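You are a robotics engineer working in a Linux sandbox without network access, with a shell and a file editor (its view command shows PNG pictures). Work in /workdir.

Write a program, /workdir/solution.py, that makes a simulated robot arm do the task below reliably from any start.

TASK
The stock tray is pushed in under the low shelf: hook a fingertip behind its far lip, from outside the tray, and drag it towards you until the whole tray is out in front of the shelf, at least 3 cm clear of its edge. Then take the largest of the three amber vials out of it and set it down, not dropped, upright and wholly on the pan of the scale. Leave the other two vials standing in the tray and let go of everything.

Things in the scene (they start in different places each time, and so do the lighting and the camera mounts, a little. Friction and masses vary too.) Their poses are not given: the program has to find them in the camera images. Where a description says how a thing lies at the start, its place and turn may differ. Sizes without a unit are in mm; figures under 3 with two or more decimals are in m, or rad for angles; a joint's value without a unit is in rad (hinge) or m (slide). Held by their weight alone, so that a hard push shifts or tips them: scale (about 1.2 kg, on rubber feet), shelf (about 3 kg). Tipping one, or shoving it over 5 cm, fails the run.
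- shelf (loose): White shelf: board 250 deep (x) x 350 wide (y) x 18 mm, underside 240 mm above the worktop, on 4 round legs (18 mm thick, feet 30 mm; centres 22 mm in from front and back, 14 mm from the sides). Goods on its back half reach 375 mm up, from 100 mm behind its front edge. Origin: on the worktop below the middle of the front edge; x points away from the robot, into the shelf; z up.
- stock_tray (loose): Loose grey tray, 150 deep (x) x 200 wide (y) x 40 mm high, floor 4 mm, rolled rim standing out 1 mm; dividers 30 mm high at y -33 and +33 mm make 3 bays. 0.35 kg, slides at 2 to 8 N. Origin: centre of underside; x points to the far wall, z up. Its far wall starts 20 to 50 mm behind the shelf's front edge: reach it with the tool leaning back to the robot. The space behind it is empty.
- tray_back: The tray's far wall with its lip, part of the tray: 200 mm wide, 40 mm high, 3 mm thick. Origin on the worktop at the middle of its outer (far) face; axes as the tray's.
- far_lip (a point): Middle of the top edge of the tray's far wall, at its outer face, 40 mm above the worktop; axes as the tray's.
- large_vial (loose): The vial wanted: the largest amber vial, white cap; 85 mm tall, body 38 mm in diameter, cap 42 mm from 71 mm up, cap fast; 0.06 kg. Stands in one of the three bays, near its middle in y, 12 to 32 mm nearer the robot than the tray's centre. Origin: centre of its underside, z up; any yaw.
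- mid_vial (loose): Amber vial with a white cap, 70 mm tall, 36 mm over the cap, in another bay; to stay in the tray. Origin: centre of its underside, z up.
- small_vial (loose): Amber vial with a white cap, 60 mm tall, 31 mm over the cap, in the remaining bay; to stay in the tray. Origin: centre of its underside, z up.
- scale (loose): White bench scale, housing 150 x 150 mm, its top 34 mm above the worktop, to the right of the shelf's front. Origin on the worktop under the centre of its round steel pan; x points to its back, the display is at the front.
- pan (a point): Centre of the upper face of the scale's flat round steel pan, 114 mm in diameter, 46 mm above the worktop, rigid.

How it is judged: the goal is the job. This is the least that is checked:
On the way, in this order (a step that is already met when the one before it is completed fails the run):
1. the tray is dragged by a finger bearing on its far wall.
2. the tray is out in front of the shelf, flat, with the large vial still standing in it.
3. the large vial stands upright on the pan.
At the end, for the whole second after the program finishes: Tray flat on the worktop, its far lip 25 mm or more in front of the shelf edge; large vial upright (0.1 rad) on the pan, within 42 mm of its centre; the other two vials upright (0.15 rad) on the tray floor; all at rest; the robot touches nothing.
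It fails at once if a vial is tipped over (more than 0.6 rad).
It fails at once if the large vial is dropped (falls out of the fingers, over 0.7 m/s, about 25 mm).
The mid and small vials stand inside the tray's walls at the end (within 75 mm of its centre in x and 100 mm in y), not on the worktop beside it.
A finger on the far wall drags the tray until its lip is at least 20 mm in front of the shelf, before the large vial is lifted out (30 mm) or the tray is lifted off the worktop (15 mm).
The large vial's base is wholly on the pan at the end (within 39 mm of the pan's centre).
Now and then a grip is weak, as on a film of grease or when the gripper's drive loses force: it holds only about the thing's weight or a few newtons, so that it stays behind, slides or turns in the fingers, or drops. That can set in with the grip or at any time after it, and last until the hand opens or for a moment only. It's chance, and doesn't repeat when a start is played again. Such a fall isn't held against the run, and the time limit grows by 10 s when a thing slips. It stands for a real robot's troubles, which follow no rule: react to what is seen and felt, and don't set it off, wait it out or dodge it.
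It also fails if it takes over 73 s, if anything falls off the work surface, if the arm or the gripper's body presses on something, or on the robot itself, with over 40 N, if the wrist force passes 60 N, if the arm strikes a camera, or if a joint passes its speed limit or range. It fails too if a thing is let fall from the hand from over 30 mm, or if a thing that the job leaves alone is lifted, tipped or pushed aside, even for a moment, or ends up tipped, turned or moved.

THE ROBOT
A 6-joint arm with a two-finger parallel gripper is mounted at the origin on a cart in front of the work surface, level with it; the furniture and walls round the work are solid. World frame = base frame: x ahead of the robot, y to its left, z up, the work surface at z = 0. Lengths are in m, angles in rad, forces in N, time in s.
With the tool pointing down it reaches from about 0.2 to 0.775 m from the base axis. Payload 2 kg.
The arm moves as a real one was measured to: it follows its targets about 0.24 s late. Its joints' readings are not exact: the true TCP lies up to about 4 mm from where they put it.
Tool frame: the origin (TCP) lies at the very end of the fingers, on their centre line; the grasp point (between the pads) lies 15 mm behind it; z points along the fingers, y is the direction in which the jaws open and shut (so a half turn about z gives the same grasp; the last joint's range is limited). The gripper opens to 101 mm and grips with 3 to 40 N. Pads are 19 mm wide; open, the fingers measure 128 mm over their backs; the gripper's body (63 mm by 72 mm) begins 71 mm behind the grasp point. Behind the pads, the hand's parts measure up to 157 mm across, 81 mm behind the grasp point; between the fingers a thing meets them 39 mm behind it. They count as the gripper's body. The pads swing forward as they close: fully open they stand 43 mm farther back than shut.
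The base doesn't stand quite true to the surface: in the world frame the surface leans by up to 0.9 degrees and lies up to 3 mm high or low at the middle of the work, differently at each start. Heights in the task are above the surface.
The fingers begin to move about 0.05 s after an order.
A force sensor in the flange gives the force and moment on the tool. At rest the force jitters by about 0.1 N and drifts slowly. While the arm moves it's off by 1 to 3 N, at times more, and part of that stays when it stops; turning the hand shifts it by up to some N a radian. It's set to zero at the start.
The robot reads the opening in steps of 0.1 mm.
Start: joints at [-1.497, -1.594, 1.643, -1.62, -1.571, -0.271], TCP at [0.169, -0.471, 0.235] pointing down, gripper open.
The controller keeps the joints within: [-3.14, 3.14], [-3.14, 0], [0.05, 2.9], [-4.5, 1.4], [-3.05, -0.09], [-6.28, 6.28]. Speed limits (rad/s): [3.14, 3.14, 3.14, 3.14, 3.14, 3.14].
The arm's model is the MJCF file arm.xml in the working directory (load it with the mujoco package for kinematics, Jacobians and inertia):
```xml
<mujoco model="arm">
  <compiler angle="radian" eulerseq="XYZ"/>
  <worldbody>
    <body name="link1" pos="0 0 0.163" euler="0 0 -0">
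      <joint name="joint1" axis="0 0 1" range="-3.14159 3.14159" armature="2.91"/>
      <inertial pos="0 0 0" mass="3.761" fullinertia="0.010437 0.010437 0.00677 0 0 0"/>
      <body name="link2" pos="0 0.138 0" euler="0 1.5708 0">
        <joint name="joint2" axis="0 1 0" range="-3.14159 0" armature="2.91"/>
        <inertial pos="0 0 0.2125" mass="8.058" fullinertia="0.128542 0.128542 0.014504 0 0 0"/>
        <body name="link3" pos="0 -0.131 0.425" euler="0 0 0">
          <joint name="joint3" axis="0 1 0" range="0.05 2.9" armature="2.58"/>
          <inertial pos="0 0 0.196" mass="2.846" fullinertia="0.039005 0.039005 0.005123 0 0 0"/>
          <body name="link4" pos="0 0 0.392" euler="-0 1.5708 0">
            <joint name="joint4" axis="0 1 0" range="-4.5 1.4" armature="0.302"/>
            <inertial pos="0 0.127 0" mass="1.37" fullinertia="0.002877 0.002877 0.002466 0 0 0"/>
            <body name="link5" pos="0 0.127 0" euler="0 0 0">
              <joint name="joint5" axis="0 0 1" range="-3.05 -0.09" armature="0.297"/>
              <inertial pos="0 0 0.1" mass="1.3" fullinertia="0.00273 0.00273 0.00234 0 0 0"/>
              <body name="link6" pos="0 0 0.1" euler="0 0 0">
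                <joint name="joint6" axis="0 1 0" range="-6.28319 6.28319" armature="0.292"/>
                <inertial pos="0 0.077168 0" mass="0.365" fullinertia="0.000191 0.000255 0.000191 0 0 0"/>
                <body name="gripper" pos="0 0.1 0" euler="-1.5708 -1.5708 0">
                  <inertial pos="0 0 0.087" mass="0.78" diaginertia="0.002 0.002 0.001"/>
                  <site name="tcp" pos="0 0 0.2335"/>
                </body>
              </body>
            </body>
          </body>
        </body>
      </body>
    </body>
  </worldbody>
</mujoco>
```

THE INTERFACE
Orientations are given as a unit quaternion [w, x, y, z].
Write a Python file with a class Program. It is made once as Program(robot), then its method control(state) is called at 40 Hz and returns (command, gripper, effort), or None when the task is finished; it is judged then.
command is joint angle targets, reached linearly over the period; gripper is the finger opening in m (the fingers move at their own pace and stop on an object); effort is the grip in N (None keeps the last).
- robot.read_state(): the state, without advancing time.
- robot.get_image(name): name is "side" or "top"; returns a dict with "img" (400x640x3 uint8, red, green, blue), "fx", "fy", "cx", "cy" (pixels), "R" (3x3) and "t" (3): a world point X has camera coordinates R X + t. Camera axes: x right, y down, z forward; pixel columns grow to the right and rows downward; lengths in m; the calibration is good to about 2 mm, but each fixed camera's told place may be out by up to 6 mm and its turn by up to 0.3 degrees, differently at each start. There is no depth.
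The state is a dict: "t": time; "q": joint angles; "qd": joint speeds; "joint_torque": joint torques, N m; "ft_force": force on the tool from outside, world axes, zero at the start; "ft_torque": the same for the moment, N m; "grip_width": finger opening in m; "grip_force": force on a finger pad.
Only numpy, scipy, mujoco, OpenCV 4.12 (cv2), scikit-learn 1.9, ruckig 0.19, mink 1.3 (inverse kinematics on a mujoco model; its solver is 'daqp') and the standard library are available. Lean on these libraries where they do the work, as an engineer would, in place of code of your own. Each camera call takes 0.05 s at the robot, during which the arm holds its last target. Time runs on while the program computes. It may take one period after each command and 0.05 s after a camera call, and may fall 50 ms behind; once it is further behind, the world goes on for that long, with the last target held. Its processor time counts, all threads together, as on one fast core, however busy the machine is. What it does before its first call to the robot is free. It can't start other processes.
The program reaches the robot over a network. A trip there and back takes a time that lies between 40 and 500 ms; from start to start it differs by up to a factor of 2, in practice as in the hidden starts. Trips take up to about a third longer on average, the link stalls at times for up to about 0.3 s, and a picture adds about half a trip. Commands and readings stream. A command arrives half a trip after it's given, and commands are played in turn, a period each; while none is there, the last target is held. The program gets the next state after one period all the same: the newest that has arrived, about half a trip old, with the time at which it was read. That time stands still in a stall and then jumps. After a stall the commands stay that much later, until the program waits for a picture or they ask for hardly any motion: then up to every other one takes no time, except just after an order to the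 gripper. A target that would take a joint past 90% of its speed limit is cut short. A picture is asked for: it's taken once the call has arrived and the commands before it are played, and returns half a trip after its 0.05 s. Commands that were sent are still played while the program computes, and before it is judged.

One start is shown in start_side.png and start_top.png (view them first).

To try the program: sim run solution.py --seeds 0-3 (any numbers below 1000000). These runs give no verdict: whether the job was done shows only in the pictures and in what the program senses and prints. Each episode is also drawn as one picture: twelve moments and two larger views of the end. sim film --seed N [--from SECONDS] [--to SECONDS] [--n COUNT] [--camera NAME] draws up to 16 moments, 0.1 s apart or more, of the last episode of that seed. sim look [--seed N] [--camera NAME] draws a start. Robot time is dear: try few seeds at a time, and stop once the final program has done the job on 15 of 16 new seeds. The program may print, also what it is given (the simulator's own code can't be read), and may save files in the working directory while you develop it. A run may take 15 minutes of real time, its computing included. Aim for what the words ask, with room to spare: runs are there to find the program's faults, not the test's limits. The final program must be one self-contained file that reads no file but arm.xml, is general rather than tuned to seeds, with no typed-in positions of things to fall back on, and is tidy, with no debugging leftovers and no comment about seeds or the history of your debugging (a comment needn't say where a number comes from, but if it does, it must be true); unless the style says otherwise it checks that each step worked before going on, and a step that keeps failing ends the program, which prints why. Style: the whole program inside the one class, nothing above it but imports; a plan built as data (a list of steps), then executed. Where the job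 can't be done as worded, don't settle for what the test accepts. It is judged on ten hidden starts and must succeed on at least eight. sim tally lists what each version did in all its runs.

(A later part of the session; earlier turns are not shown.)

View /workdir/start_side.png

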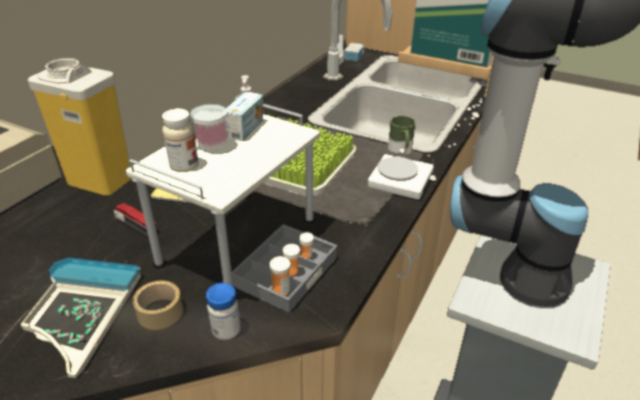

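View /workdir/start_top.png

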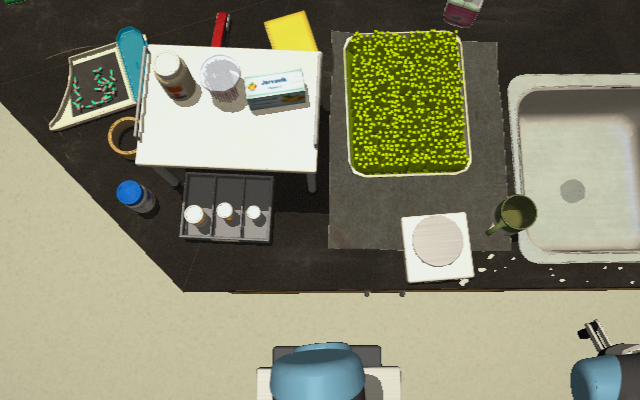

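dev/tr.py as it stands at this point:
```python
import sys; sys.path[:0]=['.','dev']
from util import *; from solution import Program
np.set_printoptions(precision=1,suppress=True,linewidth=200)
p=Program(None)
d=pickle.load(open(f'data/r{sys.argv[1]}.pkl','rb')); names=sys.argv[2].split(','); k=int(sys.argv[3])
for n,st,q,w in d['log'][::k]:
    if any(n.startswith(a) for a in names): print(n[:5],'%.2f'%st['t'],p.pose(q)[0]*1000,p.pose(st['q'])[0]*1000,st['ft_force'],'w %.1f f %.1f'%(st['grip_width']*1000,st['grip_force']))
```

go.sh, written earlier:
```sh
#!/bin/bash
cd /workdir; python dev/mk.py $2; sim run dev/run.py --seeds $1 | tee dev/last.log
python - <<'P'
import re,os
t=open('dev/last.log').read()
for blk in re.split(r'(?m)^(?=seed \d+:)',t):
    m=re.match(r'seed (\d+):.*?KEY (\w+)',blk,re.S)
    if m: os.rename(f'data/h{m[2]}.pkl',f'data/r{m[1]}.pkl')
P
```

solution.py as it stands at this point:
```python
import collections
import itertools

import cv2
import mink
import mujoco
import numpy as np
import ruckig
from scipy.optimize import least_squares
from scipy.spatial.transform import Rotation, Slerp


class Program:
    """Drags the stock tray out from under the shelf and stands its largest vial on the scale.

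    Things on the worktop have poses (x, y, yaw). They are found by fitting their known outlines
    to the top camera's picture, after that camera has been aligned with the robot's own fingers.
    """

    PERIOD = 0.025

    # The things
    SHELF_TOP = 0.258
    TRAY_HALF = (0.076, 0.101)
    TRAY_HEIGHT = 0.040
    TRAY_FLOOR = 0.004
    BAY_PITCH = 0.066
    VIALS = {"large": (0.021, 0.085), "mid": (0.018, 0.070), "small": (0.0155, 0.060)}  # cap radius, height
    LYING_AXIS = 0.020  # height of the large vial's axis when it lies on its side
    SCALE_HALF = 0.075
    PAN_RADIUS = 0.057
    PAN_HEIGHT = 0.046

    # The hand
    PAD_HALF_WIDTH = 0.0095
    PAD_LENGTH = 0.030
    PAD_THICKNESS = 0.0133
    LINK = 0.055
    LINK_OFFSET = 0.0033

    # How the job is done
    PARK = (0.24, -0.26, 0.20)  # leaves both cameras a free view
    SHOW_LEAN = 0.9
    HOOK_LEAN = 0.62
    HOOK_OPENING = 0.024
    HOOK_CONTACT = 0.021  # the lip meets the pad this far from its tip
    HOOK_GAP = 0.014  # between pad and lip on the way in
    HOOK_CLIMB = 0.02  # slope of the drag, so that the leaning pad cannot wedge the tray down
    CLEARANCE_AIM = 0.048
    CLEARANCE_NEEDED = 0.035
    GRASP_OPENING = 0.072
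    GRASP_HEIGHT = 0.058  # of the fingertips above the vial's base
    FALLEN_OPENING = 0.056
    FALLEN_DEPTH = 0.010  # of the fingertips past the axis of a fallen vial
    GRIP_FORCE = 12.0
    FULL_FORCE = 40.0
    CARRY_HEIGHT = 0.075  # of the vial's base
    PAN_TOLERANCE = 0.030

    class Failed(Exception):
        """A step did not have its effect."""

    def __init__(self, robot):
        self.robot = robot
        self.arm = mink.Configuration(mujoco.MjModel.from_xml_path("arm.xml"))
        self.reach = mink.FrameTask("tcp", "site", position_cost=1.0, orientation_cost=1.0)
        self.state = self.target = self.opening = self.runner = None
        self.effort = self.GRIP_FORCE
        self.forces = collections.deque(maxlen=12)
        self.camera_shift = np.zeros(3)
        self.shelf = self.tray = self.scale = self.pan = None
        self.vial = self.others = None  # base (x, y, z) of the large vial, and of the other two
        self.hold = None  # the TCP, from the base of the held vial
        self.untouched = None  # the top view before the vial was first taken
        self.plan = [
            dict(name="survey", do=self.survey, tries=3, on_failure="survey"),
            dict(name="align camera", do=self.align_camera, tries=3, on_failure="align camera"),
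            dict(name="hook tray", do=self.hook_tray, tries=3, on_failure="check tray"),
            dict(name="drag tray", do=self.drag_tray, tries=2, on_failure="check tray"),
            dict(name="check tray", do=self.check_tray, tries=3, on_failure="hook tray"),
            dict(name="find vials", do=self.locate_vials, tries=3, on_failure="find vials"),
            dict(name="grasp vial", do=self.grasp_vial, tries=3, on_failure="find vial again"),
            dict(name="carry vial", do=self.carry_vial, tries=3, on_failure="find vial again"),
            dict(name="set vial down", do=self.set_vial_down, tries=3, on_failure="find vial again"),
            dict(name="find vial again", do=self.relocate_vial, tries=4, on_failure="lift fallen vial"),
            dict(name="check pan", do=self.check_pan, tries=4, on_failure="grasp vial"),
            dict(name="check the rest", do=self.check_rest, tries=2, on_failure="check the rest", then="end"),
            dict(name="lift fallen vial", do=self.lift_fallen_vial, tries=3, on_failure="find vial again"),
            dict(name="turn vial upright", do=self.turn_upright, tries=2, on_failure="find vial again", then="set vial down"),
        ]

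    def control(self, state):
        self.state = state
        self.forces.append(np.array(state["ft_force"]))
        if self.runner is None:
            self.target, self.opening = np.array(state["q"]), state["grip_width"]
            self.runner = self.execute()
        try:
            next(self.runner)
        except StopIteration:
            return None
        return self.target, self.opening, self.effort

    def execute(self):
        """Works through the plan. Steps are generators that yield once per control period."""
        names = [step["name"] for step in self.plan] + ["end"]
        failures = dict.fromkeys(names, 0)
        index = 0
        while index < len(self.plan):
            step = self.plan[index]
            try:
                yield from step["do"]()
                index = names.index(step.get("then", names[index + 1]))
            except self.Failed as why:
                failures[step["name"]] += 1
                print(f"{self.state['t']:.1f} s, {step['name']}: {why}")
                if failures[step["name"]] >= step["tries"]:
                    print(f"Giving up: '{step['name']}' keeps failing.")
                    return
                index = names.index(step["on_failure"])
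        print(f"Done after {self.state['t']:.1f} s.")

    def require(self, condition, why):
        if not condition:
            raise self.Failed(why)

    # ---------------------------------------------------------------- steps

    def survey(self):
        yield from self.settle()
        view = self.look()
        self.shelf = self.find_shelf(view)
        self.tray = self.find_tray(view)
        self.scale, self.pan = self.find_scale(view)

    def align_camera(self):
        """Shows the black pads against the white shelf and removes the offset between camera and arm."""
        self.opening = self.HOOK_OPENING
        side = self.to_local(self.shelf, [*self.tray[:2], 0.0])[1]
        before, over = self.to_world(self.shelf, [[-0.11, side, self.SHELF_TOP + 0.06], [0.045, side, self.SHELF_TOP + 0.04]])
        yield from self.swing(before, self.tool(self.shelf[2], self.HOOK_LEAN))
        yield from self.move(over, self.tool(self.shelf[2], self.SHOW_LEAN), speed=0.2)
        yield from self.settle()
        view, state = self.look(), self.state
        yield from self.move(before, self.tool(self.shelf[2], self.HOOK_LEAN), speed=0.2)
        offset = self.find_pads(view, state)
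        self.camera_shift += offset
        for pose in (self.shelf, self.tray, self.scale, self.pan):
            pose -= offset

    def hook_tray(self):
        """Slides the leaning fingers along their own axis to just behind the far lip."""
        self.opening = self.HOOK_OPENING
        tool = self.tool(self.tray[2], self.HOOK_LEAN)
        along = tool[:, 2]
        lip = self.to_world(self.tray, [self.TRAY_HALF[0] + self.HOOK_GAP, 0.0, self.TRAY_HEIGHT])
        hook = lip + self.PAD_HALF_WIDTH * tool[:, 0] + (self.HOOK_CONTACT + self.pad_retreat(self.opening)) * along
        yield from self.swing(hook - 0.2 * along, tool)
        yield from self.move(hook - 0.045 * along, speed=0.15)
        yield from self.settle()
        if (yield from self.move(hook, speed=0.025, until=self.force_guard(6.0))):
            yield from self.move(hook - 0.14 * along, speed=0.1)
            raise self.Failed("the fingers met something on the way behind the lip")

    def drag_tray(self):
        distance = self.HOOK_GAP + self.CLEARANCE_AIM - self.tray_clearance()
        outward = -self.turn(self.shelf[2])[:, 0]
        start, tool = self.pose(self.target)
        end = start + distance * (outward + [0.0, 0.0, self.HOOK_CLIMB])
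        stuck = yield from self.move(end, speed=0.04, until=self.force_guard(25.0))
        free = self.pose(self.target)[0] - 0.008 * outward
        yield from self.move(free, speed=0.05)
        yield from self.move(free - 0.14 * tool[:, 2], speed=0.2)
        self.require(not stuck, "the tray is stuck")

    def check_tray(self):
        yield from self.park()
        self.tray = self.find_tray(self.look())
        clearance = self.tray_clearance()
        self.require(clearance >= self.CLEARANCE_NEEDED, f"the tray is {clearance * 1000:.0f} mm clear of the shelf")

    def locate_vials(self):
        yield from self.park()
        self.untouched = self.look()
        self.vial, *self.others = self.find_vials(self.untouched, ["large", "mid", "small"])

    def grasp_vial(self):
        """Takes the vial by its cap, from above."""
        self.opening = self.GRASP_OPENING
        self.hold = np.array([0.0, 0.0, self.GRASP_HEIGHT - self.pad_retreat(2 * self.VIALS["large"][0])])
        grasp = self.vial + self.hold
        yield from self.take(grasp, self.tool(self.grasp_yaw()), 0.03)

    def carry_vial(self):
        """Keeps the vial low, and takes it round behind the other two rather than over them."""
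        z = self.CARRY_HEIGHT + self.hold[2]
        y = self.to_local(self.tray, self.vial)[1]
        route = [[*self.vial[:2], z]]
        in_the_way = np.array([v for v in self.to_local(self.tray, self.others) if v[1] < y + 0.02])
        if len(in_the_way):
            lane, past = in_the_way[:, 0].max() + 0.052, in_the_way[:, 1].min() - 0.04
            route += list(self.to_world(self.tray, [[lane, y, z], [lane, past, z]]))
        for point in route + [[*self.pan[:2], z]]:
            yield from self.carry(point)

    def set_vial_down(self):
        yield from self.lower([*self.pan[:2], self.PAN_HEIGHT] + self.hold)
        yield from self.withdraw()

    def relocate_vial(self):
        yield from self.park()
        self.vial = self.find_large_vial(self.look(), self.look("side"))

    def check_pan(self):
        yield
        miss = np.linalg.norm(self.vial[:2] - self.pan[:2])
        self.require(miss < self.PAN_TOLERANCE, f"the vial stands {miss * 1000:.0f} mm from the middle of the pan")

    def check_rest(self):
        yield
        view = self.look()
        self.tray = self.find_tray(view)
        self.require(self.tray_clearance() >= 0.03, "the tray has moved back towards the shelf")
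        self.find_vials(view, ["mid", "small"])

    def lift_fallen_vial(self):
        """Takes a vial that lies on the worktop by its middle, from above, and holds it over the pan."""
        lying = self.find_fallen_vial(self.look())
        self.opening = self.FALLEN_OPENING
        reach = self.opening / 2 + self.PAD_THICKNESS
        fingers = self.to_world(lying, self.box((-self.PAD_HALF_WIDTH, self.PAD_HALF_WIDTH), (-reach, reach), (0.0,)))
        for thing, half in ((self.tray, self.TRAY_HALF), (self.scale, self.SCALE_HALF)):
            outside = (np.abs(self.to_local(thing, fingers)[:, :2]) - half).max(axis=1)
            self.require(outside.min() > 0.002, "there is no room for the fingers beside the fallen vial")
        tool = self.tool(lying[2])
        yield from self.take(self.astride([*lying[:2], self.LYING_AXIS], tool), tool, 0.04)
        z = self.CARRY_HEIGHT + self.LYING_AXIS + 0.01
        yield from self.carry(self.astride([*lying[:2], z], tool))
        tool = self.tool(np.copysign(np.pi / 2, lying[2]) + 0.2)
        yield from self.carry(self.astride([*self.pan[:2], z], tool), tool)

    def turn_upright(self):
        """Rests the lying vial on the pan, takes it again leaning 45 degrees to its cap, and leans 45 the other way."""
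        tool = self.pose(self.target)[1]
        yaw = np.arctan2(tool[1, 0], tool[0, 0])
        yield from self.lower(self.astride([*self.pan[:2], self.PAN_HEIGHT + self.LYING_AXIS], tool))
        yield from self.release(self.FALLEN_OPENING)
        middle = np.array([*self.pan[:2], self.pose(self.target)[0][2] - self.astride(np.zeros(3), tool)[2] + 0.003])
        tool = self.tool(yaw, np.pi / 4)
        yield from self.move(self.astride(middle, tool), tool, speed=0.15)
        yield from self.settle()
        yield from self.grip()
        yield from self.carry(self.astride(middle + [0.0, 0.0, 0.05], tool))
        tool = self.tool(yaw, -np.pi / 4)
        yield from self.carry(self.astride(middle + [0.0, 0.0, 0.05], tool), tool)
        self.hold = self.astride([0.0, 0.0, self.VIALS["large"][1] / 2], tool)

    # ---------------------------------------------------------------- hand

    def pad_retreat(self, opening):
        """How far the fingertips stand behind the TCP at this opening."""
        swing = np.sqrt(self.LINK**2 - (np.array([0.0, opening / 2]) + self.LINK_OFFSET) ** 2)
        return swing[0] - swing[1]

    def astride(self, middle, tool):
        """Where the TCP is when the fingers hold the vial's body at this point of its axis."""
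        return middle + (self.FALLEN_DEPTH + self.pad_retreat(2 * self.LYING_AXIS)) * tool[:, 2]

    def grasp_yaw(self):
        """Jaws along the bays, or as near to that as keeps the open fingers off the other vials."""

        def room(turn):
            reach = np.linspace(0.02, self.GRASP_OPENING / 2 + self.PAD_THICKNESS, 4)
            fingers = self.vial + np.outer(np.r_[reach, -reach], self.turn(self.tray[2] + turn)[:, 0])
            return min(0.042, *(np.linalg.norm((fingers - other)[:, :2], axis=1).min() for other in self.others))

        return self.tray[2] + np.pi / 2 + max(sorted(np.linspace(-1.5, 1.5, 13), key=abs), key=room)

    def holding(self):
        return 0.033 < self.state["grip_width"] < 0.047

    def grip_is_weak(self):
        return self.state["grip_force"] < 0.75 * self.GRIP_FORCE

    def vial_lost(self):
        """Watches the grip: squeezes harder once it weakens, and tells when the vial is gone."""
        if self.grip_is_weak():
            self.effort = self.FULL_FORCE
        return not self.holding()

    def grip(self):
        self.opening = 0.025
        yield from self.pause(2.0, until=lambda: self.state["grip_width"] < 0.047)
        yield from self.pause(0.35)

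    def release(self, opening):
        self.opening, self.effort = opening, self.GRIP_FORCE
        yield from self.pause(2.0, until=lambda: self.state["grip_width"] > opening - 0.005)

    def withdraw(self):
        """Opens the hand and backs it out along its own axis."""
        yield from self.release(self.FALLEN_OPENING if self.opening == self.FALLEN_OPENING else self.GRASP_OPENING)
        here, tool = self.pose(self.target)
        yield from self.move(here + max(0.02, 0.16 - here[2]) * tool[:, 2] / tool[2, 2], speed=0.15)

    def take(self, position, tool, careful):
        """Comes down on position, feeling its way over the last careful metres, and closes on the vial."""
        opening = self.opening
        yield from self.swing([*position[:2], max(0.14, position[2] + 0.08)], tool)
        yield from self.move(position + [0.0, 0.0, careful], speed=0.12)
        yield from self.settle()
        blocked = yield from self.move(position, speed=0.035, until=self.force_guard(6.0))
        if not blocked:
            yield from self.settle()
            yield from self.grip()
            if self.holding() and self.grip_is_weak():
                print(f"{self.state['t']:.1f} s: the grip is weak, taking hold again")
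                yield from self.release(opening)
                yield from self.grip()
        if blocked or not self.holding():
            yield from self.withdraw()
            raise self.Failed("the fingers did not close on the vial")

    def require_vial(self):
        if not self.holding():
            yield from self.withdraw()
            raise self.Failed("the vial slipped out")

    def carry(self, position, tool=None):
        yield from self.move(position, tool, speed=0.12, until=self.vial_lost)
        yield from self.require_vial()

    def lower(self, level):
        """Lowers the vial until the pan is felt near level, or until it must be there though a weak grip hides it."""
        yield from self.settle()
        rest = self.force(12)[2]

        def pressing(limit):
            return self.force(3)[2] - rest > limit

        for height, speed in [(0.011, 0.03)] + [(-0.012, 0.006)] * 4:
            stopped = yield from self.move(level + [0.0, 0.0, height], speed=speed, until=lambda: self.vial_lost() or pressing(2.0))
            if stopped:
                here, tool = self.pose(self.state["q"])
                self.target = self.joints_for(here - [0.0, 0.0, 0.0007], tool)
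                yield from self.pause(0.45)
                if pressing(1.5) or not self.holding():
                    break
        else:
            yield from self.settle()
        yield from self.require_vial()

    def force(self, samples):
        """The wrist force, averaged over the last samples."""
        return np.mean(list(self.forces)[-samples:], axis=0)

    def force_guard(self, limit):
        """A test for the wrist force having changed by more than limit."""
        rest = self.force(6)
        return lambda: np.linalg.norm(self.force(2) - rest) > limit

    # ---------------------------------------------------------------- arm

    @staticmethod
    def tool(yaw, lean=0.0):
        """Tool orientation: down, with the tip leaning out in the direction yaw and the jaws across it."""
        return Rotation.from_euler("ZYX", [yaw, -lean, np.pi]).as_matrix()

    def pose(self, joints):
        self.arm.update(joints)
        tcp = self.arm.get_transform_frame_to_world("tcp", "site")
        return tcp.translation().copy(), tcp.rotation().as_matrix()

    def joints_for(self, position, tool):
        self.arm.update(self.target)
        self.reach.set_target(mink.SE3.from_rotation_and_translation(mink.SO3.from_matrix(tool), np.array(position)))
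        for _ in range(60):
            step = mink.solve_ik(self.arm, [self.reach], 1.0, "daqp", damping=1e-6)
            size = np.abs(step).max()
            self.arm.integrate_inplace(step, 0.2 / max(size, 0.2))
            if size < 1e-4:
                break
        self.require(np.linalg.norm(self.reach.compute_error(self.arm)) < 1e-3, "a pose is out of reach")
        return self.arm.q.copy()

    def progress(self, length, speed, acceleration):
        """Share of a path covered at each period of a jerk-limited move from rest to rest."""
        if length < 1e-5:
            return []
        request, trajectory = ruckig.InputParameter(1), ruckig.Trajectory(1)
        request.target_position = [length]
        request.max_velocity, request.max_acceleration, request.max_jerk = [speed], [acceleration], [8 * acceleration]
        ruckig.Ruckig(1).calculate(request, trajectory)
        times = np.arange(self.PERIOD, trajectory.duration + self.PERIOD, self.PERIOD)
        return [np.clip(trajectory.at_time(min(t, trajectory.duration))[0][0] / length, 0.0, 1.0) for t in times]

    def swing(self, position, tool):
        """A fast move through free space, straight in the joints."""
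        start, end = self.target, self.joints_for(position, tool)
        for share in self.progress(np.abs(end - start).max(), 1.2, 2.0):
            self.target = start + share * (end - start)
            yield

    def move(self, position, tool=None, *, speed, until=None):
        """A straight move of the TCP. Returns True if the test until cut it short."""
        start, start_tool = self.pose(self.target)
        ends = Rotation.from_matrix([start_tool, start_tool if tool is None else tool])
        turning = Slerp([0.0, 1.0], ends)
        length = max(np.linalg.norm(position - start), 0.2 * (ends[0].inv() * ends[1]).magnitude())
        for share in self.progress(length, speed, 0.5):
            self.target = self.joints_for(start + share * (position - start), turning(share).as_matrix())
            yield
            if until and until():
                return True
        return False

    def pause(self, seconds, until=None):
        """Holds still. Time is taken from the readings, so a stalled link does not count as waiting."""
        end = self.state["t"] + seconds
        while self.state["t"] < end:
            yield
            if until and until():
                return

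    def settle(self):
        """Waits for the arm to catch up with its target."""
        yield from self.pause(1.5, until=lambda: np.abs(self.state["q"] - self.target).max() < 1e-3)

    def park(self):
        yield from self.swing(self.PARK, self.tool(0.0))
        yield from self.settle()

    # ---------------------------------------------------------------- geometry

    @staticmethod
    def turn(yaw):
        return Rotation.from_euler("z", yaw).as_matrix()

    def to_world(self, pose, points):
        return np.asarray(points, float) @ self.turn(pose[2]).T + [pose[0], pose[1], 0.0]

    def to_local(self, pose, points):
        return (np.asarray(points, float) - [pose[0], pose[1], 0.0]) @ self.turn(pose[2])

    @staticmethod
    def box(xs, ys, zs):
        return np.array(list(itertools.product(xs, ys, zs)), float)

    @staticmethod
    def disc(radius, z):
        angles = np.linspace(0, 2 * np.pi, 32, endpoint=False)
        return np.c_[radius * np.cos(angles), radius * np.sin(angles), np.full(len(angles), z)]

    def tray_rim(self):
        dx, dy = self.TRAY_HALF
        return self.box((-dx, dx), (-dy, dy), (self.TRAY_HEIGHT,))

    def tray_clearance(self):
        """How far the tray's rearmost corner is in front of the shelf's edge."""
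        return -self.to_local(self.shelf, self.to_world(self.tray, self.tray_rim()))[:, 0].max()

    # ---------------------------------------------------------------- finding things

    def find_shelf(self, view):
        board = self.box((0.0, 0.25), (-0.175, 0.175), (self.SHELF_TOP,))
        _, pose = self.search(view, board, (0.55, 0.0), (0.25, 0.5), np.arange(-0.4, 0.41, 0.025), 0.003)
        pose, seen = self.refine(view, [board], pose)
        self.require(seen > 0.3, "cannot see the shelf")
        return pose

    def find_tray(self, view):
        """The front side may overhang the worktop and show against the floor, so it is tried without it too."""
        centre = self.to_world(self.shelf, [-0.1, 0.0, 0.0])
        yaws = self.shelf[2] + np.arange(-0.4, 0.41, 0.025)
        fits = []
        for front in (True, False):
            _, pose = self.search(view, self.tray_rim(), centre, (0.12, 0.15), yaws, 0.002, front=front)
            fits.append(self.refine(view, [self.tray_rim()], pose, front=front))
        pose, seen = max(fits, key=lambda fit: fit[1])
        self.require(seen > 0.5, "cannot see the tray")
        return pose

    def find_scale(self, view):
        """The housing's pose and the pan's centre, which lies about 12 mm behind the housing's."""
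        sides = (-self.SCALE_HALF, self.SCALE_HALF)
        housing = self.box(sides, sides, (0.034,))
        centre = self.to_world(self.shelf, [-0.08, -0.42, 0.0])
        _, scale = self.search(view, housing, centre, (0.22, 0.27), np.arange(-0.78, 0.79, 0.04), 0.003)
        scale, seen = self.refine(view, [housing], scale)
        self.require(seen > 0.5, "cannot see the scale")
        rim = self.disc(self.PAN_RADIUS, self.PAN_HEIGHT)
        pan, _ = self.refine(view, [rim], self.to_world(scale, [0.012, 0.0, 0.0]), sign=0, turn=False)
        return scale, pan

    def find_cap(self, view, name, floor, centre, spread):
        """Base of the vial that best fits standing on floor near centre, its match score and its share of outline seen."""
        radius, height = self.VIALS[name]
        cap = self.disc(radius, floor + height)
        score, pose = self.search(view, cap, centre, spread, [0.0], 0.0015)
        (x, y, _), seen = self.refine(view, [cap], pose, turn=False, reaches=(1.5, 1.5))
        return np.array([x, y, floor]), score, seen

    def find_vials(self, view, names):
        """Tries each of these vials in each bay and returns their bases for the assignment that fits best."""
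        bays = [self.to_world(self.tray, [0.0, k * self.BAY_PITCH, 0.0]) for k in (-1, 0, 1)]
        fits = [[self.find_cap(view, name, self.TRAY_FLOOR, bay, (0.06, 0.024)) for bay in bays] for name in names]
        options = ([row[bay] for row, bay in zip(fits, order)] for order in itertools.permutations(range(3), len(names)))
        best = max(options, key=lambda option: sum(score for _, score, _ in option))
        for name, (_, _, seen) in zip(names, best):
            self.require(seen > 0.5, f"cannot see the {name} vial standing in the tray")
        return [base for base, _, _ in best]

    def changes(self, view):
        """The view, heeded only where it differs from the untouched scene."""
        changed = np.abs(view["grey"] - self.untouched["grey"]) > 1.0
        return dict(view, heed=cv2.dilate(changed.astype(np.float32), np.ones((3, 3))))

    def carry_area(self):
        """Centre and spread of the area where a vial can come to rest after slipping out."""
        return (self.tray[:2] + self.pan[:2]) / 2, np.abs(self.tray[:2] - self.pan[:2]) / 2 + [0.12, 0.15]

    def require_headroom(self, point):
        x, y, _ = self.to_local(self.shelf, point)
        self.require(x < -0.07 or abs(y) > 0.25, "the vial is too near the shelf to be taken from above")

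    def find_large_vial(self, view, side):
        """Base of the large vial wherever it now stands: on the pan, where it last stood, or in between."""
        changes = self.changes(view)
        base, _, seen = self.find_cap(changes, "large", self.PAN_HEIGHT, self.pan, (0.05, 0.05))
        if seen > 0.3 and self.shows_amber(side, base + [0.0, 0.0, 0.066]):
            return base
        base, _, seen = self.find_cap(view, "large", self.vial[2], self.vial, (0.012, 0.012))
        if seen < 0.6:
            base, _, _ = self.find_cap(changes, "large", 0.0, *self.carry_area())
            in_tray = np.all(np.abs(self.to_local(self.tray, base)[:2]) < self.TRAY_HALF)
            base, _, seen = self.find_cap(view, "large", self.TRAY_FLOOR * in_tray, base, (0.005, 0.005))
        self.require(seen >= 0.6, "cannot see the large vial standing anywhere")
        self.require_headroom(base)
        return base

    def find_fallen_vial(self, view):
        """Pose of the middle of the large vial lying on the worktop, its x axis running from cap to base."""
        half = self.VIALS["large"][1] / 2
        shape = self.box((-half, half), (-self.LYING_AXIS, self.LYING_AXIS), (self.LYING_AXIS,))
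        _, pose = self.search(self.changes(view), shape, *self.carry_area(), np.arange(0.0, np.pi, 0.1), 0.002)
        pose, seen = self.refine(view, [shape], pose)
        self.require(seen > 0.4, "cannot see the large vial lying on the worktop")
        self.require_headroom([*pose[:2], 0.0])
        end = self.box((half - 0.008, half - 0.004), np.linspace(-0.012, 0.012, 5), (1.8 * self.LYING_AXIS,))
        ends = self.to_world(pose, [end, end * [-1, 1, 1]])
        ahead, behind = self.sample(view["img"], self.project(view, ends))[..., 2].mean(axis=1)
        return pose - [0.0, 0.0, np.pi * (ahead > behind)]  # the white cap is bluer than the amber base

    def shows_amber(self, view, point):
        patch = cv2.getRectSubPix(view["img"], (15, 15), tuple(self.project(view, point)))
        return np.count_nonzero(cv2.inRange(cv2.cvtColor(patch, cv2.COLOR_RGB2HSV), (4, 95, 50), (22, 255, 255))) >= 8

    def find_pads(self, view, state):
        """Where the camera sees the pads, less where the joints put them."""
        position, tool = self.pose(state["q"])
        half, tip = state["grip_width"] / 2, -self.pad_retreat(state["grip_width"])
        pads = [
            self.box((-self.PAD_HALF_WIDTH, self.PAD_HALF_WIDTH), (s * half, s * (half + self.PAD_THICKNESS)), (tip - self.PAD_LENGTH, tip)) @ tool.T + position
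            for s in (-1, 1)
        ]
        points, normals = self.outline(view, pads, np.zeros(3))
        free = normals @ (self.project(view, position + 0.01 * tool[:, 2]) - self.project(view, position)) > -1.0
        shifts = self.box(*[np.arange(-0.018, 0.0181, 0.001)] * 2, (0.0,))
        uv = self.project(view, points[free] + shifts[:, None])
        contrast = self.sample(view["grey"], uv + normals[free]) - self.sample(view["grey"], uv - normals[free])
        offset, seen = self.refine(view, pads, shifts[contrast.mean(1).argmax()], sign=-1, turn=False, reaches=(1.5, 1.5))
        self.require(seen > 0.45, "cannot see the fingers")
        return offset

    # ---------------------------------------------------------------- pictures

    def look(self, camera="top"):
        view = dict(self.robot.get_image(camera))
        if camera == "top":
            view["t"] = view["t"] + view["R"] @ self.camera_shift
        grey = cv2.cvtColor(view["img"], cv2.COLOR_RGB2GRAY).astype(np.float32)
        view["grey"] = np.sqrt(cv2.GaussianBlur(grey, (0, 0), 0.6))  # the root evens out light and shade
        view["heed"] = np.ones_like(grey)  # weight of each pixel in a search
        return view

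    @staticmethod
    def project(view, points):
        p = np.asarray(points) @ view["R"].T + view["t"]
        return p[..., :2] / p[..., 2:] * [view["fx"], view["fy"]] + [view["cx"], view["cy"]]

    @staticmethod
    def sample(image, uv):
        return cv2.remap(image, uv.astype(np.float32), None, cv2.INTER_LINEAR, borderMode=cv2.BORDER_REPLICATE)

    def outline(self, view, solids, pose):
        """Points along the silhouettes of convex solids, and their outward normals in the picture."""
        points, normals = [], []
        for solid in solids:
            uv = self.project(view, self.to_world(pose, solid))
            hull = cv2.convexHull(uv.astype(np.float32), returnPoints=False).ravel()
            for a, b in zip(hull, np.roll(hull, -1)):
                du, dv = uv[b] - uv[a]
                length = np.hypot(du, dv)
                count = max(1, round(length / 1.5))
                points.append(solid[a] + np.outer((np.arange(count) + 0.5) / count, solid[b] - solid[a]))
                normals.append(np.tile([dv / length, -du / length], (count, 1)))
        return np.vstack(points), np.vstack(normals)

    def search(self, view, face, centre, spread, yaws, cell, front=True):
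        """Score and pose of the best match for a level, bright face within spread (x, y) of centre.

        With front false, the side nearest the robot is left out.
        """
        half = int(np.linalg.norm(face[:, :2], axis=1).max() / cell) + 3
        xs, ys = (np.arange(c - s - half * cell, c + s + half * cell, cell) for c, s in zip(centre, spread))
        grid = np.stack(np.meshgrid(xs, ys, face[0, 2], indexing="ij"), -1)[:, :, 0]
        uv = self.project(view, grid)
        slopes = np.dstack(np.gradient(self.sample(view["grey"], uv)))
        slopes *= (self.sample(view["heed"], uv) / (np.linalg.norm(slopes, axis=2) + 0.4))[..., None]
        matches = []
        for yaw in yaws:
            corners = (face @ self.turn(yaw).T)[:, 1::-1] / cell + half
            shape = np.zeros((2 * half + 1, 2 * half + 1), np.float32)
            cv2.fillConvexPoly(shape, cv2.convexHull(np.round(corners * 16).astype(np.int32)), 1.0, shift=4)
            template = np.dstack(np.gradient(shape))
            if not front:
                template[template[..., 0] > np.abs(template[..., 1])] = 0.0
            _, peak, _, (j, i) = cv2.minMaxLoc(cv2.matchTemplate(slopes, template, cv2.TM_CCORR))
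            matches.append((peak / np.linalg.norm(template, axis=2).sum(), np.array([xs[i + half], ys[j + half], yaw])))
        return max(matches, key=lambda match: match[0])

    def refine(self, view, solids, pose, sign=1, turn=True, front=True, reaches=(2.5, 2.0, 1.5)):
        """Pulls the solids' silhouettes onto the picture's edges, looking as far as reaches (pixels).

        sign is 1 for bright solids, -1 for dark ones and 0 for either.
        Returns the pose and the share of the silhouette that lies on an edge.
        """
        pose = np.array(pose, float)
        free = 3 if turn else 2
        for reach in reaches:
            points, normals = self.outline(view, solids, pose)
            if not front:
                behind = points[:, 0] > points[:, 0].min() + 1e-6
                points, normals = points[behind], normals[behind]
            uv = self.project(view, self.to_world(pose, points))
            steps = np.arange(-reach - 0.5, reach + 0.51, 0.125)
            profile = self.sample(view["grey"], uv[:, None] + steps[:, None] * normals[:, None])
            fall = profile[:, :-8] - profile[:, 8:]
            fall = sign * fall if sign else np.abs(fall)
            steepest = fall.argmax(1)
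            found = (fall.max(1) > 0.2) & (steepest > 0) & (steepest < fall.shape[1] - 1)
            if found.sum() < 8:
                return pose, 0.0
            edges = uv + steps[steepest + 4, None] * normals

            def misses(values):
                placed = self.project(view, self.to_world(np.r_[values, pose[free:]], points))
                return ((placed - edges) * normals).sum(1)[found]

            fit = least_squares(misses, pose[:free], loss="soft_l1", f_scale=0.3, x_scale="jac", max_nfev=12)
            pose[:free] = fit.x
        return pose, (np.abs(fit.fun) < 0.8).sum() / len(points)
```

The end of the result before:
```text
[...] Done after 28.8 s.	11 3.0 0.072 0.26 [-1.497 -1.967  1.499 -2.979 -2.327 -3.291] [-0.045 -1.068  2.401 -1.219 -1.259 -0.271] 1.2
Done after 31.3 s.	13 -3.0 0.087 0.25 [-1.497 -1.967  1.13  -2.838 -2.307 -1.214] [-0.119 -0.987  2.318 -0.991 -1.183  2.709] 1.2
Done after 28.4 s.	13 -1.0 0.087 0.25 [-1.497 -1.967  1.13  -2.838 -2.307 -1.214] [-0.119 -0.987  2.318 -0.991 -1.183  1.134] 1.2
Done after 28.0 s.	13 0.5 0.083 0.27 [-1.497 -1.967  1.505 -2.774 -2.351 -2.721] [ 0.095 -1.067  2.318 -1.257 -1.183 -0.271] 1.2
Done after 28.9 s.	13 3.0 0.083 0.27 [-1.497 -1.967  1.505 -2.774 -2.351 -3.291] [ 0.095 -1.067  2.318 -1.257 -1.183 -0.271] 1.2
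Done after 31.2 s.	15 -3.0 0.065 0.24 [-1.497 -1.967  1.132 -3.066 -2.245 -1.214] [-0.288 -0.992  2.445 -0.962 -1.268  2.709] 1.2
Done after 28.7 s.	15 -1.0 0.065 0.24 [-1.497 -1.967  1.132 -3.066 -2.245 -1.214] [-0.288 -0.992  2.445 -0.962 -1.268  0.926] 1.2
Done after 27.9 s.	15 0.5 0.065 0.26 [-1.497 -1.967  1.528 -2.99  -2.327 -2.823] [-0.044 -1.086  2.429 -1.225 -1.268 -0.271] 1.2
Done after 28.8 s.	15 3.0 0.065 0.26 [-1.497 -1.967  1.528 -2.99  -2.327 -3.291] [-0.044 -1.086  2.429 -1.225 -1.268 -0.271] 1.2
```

```bash
cd /workdir; python - <<'E'
t=open('solution.py').read()
def rep(a,b):
    global t
    assert t.count(a)==1,(a,t.count(a)); t=t.replace(a,b)
rep("        self.effort = self.GRIP_FORCE\n        self.forces","        self.effort = self.GRIP_FORCE\n        self.free_opening = None  # the opening with which the vial is approached and let go\n        self.forces")
rep('''        self.opening = self.GRASP_OPENING
        self.hold''','''        self.hold''')
rep('''        grasp = self.vial + self.hold
        yield from self.take(grasp, self.tool(self.grasp_yaw()), 0.03)''','''        yield from self.take(self.vial + self.hold, self.tool(self.grasp_yaw()), self.GRASP_OPENING)''')
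rep('''        self.opening = self.FALLEN_OPENING
        reach = self.opening / 2''','''        reach = self.FALLEN_OPENING / 2''')
rep("tool), tool, 0.04)","tool), tool, self.FALLEN_OPENING)")
rep("self.release(self.FALLEN_OPENING)\n        middle","self.release()\n        middle")
rep('''    def release(self, opening):
        self.opening, self.effort = opening, self.GRIP_FORCE
        yield from self.pause(2.0, until=lambda: self.state["grip_width"] > opening - 0.005)''','''    def release(self):
        self.opening, self.effort = self.free_opening, self.GRIP_FORCE
        yield from self.pause(2.0, until=lambda: self.state["grip_width"] > self.opening - 0.005)''')
rep("self.release(self.FALLEN_OPENING if self.opening == self.FALLEN_OPENING else self.GRASP_OPENING)","self.release()")
rep('''tool, careful):
        """Comes down on position, feeling its way over the last careful metres, and closes on the vial."""
        opening = self.opening
''','''tool, opening):
        """Comes down on position, feeling its way over the last stretch, and closes on the vial."""
        self.opening = self.free_opening = opening
''')
rep("[0.0, 0.0, careful]","[0.0, 0.0, 0.03]")
rep("self.release(opening)","self.release()")
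open('solution.py','w').write(t)
E
dev/go.sh 6-7 dev/inj_b.py
```

```text
seed 6: ran (64.36 s, 1.38 s of it while the program computed)
  peaks (forces smoothed over 0.04 s; joint_speed as a share of its limit): {'wrist_N': 15.47, 'joint_speed': 0.38}
  printed:
    inject 29.525 [0.46387965 0.06332673 0.12739765]
    31.3 s, carry vial: the vial slipped out
    33.3 s, find vial again: cannot see the large vial standing anywhere
    Done after 62.5 s.
    KEY b22c6895 shift [-1.6 -0.1  0. ] clear 48.3 miss [3.8 1.4] grip [ 0.  12.9]
seed 7: ran (64.37 s, 1.39 s of it while the program computed)
  peaks (forces smoothed over 0.04 s; joint_speed as a share of its limit): {'wrist_N': 25.21, 'joint_speed': 0.38}
  printed:
    inject 28.6 [0.47104507 0.10051457 0.12742143]
    30.4 s, carry vial: the vial slipped out
    32.5 s, find vial again: cannot see the large vial standing anywhere
    Done after 62.6 s.
    KEY 68d347dd shift [-1.6  1.1  0. ] clear 45.9 miss [ 1.  -0.6] grip [ 0.  47.6]
seed 6 drawn, picture: /workdir/pics/film_37_6.png
seed 7 drawn, picture: /workdir/pics/film_37_7.png
2 run
```

```bash
cd /workdir; sim film --seed 7 --from 36 --to 62 --n 16; python dev/tr.py 7 lift,turn,set 12 | cut -c1-130
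```

```text
picture: /workdir/pics/part_1_7.png
lift  32.48 [ 240. -260.  200.] [ 240.3 -259.9  200. ] [-2.4  2.1 -0.2] w 71.9 f 0.0
lift  33.43 [ 259.7 -247.   196.1] [ 240.5 -259.7  199.9] [-2.   1.3  0.4] w 56.0 f 0.0
lift  33.73 [ 322.7 -189.   182.1] [ 260.6 -246.4  196. ] [-3.1  0.3  0.2] w 56.0 f 0.0
lift  34.02 [387.7 -76.7 160.6] [ 317.9 -194.7  183.3] [-3.7  0.3 -0.5] w 56.0 f 0.0
lift  34.33 [408.7  16.7 144.7] [382.1 -91.1 163.1] [-2.6  0.7 -0.6] w 56.0 f 0.0
lift  34.63 [410.5  44.8 140. ] [407.    2.6 147. ] [-3.2  1.7  0.3] w 56.0 f 0.0
lift  34.93 [410.5  44.8 130.9] [410.3  39.7 140.8] [-3.1  0.4 -0.5] w 56.0 f 0.0
lift  35.23 [410.5  44.8  95.9] [410.7  44.4 130.5] [-3.2  0.7  0.1] w 56.0 f 0.0
lift  35.53 [410.5  44.8  59.9] [410.8  44.7  99.5] [-2.9  0.8  0.5] w 56.0 f 0.0
lift  35.83 [410.5  44.8  35.4] [410.9  44.7  64. ] [-3.3  0.8  0.2] w 56.0 f 0.0
lift  36.13 [410.5  44.8  34.9] [410.5  44.8  39.5] [-3.   0.5  0.4] w 56.0 f 0.0
lift  36.43 [410.5  44.8  34.9] [410.5  44.8  35.3] [-3.1  1.   0.3] w 56.0 f 0.0
lift  36.73 [410.5  44.8  28.6] [410.5  44.8  34.9] [-3.2  1.   0.4] w 56.0 f 0.0
lift  37.02 [410.5  44.8  18.1] [410.5  44.8  29.4] [-3.4  0.3  0.6] w 56.0 f 0.0
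lift  37.33 [410.5  44.8   7.6] [410.5  44.8  19.2] [-3.   0.8  1. ] w 56.0 f 0.0
lift  37.63 [410.5  44.8   4.9] [410.5  44.8   9. ] [-3.2  0.8 -0.4] w 56.0 f 0.0
lift  37.93 [410.5  44.8   4.9] [410.5  44.8   5.3] [-2.9  0.9 -0.7] w 56.0 f 0.0
lift  38.23 [410.5  44.8   4.9] [410.5  44.8   5. ] [-2.8  1.3 -0.6] w 42.5 f 0.0
lift  38.53 [410.5  44.8   4.9] [410.6  44.8   5. ] [-3.5  1.2  2.5] w 36.2 f 12.2
lift  38.83 [410.5  44.8  19.2] [410.5  44.8   5.2] [-2.9  1.3 -0.3] w 36.2 f 12.0
lift  39.13 [410.5  44.8  55. ] [410.4  44.8  18.5] [-3.   1.6 -0.5] w 36.2 f 12.0
lift  39.42 [410.5  44.8  86.5] [410.8  44.7  50. ] [-2.9  1.1 -0.5] w 36.2 f 12.0
lift  39.73 [410.6  43.8  89.9] [410.8  44.7  81.3] [-3.1  0.3  0.3] w 36.2 f 12.0
lift  40.03 [413.   21.8  89.9] [410.7  42.9  89.1] [-3.5  1.1 -0. ] w 36.2 f 12.0
lift  40.33 [416.1  -6.7  89.9] [412.7  24.8  89.8] [-2.7  0.4  0. ] w 36.2 f 12.0
lift  40.63 [419.2 -35.1  89.9] [415.9  -3.4  89.9] [-4.2  0.5 -0.1] w 36.2 f 12.0
lift  40.93 [422.3 -63.6  89.9] [419.  -31.8  89.9] [-3.4  0.3 -0.6] w 36.2 f 12.0
lift  41.23 [425.4 -92.1  89.9] [422.1 -60.2  89.9] [-3.5 -0.3  0.7] w 36.2 f 12.0
lift  41.53 [ 428.5 -120.5   89.9] [425.2 -88.7  89.9] [-5.7 -0.3 -0.9] w 36.2 f 12.0
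lift  41.83 [ 431.6 -149.    89.9] [ 428.3 -117.1   89.9] [-4.4 -1.3 -0.6] w 36.2 f 12.0
lift  42.13 [ 434.6 -176.8   89.9] [ 431.4 -145.6   89.9] [-3.8 -1.1 -0.4] w 36.2 f 12.0
turn  42.43 [ 435.5 -184.6   89.9] [ 434.3 -172.6   89.9] [-5.1 -1.5 -0.7] w 36.2 f 12.0
turn  42.73 [ 435.5 -184.6   89.9] [ 435.3 -183.3   89.9] [-4.7 -1.5 -0.3] w 36.2 f 12.0
turn  43.03 [ 435.5 -184.6   89.9] [ 435.4 -184.4   89.9] [-4.7 -2.1 -1. ] w 36.2 f 12.0
turn  43.33 [ 435.5 -184.6   82.8] [ 435.5 -184.5   89.6] [-5.2 -2.1 -0.7] w 36.2 f 12.0
turn  43.63 [ 435.5 -184.6   73.8] [ 435.4 -184.5   84.8] [-4.8 -1.6 -1.8] w 36.2 f 12.0
turn  43.93 [ 435.5 -184.6   64.8] [ 435.5 -184.6   80.7] [-4.2 -2.3 -0.9] w 36.2 f 12.0
turn  44.23 [ 435.5 -184.6   61.6] [ 435.5 -184.5   72.4] [-4.  -2.6 -0.4] w 36.2 f 12.0
turn  44.53 [ 435.5 -184.6   59.8] [ 435.4 -184.5   64.2] [-4.4 -2.  -0.1] w 36.2 f 12.0
turn  44.83 [ 435.5 -184.6   58. ] [ 435.5 -184.5   61.1] [-4.4 -1.9 -0.7] w 36.2 f 12.0
turn  45.13 [ 435.5 -184.6   56.2] [ 435.5 -184.5   59.2] [-4.6 -2.2 -0.8] w 36.2 f 12.0
turn  45.42 [ 435.5 -184.6   54.4] [ 435.5 -184.5   57.4] [-4.  -1.9 -0.3] w 36.2 f 12.0
turn  45.73 [ 435.5 -184.6   52.6] [ 435.5 -184.5   55.6] [-3.7 -1.4 -0.8] w 36.2 f 12.0
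turn  46.03 [ 435.5 -184.6   50.8] [ 435.5 -184.5   53.8] [-4.2 -2.2 -0.5] w 36.2 f 12.0
turn  46.33 [ 435.5 -184.6   49. ] [ 435.5 -184.5   52. ] [-4.4 -1.8 -1.3] w 36.2 f 12.0
turn  46.62 [ 435.5 -184.6   47.2] [ 435.5 -184.5   50.2] [-3.7 -2.5 -1.2] w 36.2 f 12.0
turn  46.93 [ 435.6 -184.6   48.3] [ 435.8 -184.8   48.8] [-6.  -0.6 10.6] w 36.2 f 12.9
turn  47.23 [ 435.6 -184.6   48.3] [ 436.4 -185.3   48.4] [-7.   0.  20.9] w 36.2 f 13.6
turn  47.53 [ 435.6 -184.6   48.3] [ 435.6 -184.7   48.2] [-4.2 -1.9  0.3] w 46.5 f 0.0
turn  47.83 [ 435.4 -183.8   48.9] [ 435.5 -184.6   48.3] [-3.8 -1.6 -0.2] w 56.0 f 0.0
turn  48.13 [ 434.8 -181.    50.9] [ 435.4 -183.9   48.6] [-4.4 -1.6 -0. ] w 56.0 f 0.0
turn  48.43 [ 434.2 -178.    53. ] [ 434.8 -181.7   49.4] [-3.6 -1.8 -0. ] w 56.0 f 0.0
turn  48.73 [ 433.6 -175.1   55.1] [ 434.1 -178.7   51.3] [-4.  -2.5  0.2] w 56.0 f 0.0
turn  49.03 [ 433.4 -174.1   55.7] [ 433.4 -175.7   53.6] [-3.7 -3.3 -1. ] w 56.0 f 0.0
turn  49.33 [ 433.4 -174.1   55.7] [ 433.3 -174.4   55.2] [-3.8 -3.1 -0.9] w 56.0 f 0.0
turn  49.63 [ 433.4 -174.1   55.7] [ 433.4 -174.1   55.7] [-3.6 -2.8 -0.9] w 56.0 f 0.0
turn  49.92 [ 433.4 -174.1   55.7] [ 433.4 -174.1   55.7] [-3.2 -2.8 -0.8] w 47.9 f 0.0
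turn  50.23 [ 433.4 -174.1   55.7] [ 433.4 -174.1   55.8] [-3.6 -3.3  0.7] w 36.2 f 13.3
turn  50.53 [ 433.4 -174.1   64.8] [ 433.4 -174.1   55.8] [-3.7 -3.2  0.6] w 36.2 f 13.3
turn  50.83 [ 433.4 -174.1   98.2] [ 433.3 -174.1   64.6] [-4.2 -3.4 -1.6] w 36.2 f 13.2
turn  51.13 [ 433.4 -174.1  105.7] [ 433.5 -174.3   92.7] [-3.2 -3.1 -1. ] w 36.2 f 13.2
turn  51.43 [ 433.6 -175.4  105.7] [ 433.4 -174.2  104.3] [-3.7 -3.  -2.2] w 36.2 f 13.2
turn  51.73 [ 434.1 -177.8  105.7] [ 433.5 -175.2  105.2] [-3.9 -2.7 -1.7] w 36.2 f 13.2
turn  52.02 [ 434.6 -180.2  105.7] [ 433.8 -177.3  105.2] [-4.2 -3.5  0.1] w 36.2 f 13.2
turn  52.33 [ 435.1 -182.6  105.7] [ 434.3 -179.7  105.1] [-4.9 -2.8 -0.8] w 36.2 f 13.2
turn  52.63 [ 435.6 -185.   105.7] [ 434.8 -182.2  105. ] [-4.8 -1.6 -0.6] w 36.2 f 13.2
turn  52.92 [ 436.1 -187.4  105.7] [ 435.3 -184.6  104.8] [-3.8 -2.3 -1.1] w 36.2 f 13.2
turn  53.23 [ 436.6 -189.8  105.7] [ 435.9 -187.3  104.7] [-3.9 -1.7 -1.1] w 36.2 f 13.2
turn  53.53 [ 437.  -192.2  105.7] [ 436.6 -189.9  104.6] [-3.3 -1.6 -1.2] w 34.9 f 45.4
turn  53.83 [ 437.5 -194.5  105.7] [ 437.4 -192.5  104.5] [-4.4 -0.7 -0.1] w 34.9 f 46.6
set v 54.12 [ 437.6 -195.   105.7] [ 437.9 -194.6  104.6] [-4.6 -0.5 -0.8] w 34.9 f 46.6
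set v 54.43 [ 437.6 -195.   105.7] [ 437.6 -194.9  105.4] [-4.3 -1.  -1.1] w 34.9 f 46.6
set v 54.73 [ 437.6 -195.   105.7] [ 437.6 -195.   105.6] [-4.7 -1.1 -1. ] w 34.9 f 46.6
set v 55.02 [ 437.6 -195.    98.6] [ 437.6 -195.   105.5] [-4.6 -1.  -1.1] w 34.9 f 46.6
set v 55.33 [ 437.6 -195.    89.7] [ 437.6 -195.   101.8] [-3.8 -0.6 -0.5] w 34.9 f 46.6
set v 55.63 [ 437.6 -195.    88. ] [ 437.6 -195.    93.5] [-4.1  0.  -0.5] w 34.9 f 46.6
set v 55.93 [ 437.6 -195.    86.2] [ 437.6 -195.    88.7] [-4.3 -1.1 -1. ] w 34.9 f 46.6
set v 56.23 [ 437.6 -195.    84.4] [ 437.6 -195.    86.7] [-5.  -0.7 -1. ] w 34.9 f 46.6
set v 56.53 [ 437.6 -195.    82.6] [ 437.6 -195.    84.8] [-4.6 -0.9 -0.9] w 34.9 f 46.6
set v 56.83 [ 437.6 -195.    80.8] [ 437.6 -195.    83.1] [-4.8 -0.8 -0.7] w 34.9 f 46.6
set v 57.13 [ 437.6 -195.    79. ] [ 437.6 -195.    81.3] [-4.4 -0.3 -0.5] w 34.9 f 46.6
set v 57.42 [ 437.6 -195.    77.2] [ 437.6 -195.    79.5] [-3.7 -0.4 -0.9] w 34.9 f 46.6
set v 57.73 [ 437.6 -195.    75.4] [ 437.6 -195.    77.7] [-3.9 -0.  -0.9] w 34.9 f 46.6
set v 58.03 [ 437.7 -195.1   76.7] [ 438.  -195.5   77.1] [-5.9  1.   9.6] w 34.9 f 47.6
set v 58.33 [ 437.7 -195.1   76.7] [ 437.9 -195.4   77.3] [-4.1 -0.9  3.9] w 34.9 f 47.0
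set v 58.63 [ 437.6 -194.6   77.2] [ 437.7 -195.1   76.7] [-4.7 -0.3 -0.2] w 56.0 f 0.0
set v 58.93 [ 433.7 -175.6   96.6] [ 437.3 -193.9   77.8] [-4.9 -0.2 -0.7] w 56.0 f 0.0
set v 59.23 [ 427.4 -144.4  128.4] [ 434.4 -177.8   94.1] [-4.3 -2.  -0.4] w 56.0 f 0.0
set v 59.53 [ 421.9 -117.4  155.9] [ 428.8 -147.7  124.7] [-5.1 -1.1 -0.3] w 56.0 f 0.0
```

View /workdir/pics/part_1_7.png

```bash
cd /workdir; python dev/tr.py 7 turn 1 | awk '$2>53.15 && $2<53.6' | cut -c1-130
```

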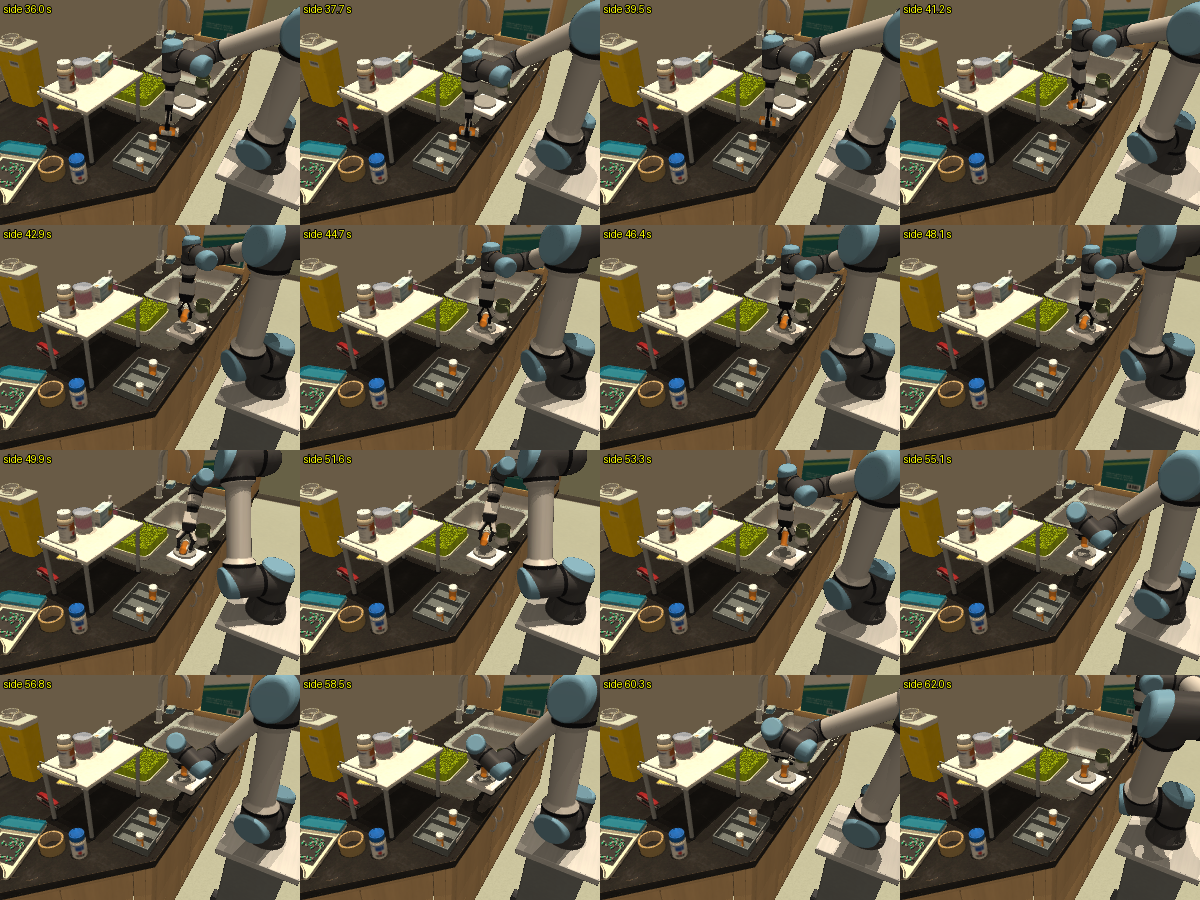

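```text
turn  53.17 [ 436.5 -189.4  105.7] [ 435.8 -186.8  104.7] [-4.4 -1.  -1. ] w 36.2 f 13.2
turn  53.21 [ 436.5 -189.6  105.7] [ 435.9 -187.   104.7] [-4.2 -1.7 -0.8] w 36.2 f 13.2
turn  53.23 [ 436.6 -189.8  105.7] [ 435.9 -187.3  104.7] [-3.9 -1.7 -1.1] w 36.2 f 13.2
turn  53.25 [ 436.6 -190.   105.7] [ 436.  -187.4  104.7] [-4.4 -1.5 -1. ] w 36.2 f 13.2
turn  53.28 [ 436.6 -190.2  105.7] [ 436.  -187.7  104.7] [-5.3 -1.5 -0.2] w 36.2 f 13.2
turn  53.31 [ 436.7 -190.4  105.7] [ 436.1 -187.9  104.7] [-4.6 -1.7 -0.8] w 36.2 f 13.2
turn  53.33 [ 436.7 -190.6  105.7] [ 436.2 -188.1  104.6] [-4.4 -1.4 -0.5] w 36.2 f 13.2
turn  53.36 [ 436.8 -190.8  105.7] [ 436.2 -188.3  104.6] [-3.8 -1.2 -1.1] w 36.2 f 13.2
turn  53.38 [ 436.8 -191.   105.7] [ 436.3 -188.5  104.6] [-4.2 -1.  -1. ] w 36.2 f 13.2
turn  53.41 [ 436.8 -191.2  105.7] [ 436.3 -188.8  104.6] [-3.9 -0.9 -0.4] w 36.2 f 13.2
turn  53.43 [ 436.9 -191.4  105.7] [ 436.4 -189.   104.6] [-4.3 -1.2 -0.3] w 36.4 f 7.9
turn  53.46 [ 436.9 -191.6  105.7] [ 436.4 -189.2  104.6] [-4.7 -2.  -0.4] w 36.5 f 5.1
turn  53.48 [ 437.  -191.8  105.7] [ 436.5 -189.4  104.6] [-4.4 -1.3  0.3] w 36.5 f 4.2
turn  53.51 [ 437.  -192.   105.7] [ 436.5 -189.6  104.6] [-4.4 -0.9 -0.1] w 36.0 f 17.9
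turn  53.53 [ 437.  -192.2  105.7] [ 436.6 -189.9  104.6] [-3.3 -1.6 -1.2] w 34.9 f 45.4
turn  53.55 [ 437.1 -192.4  105.7] [ 436.6 -190.   104.6] [-4.  -1.5 -0. ] w 34.9 f 46.5
turn  53.58 [ 437.1 -192.6  105.7] [ 436.7 -190.3  104.6] [-4.3 -1.3  0.1] w 34.9 f 46.6
```

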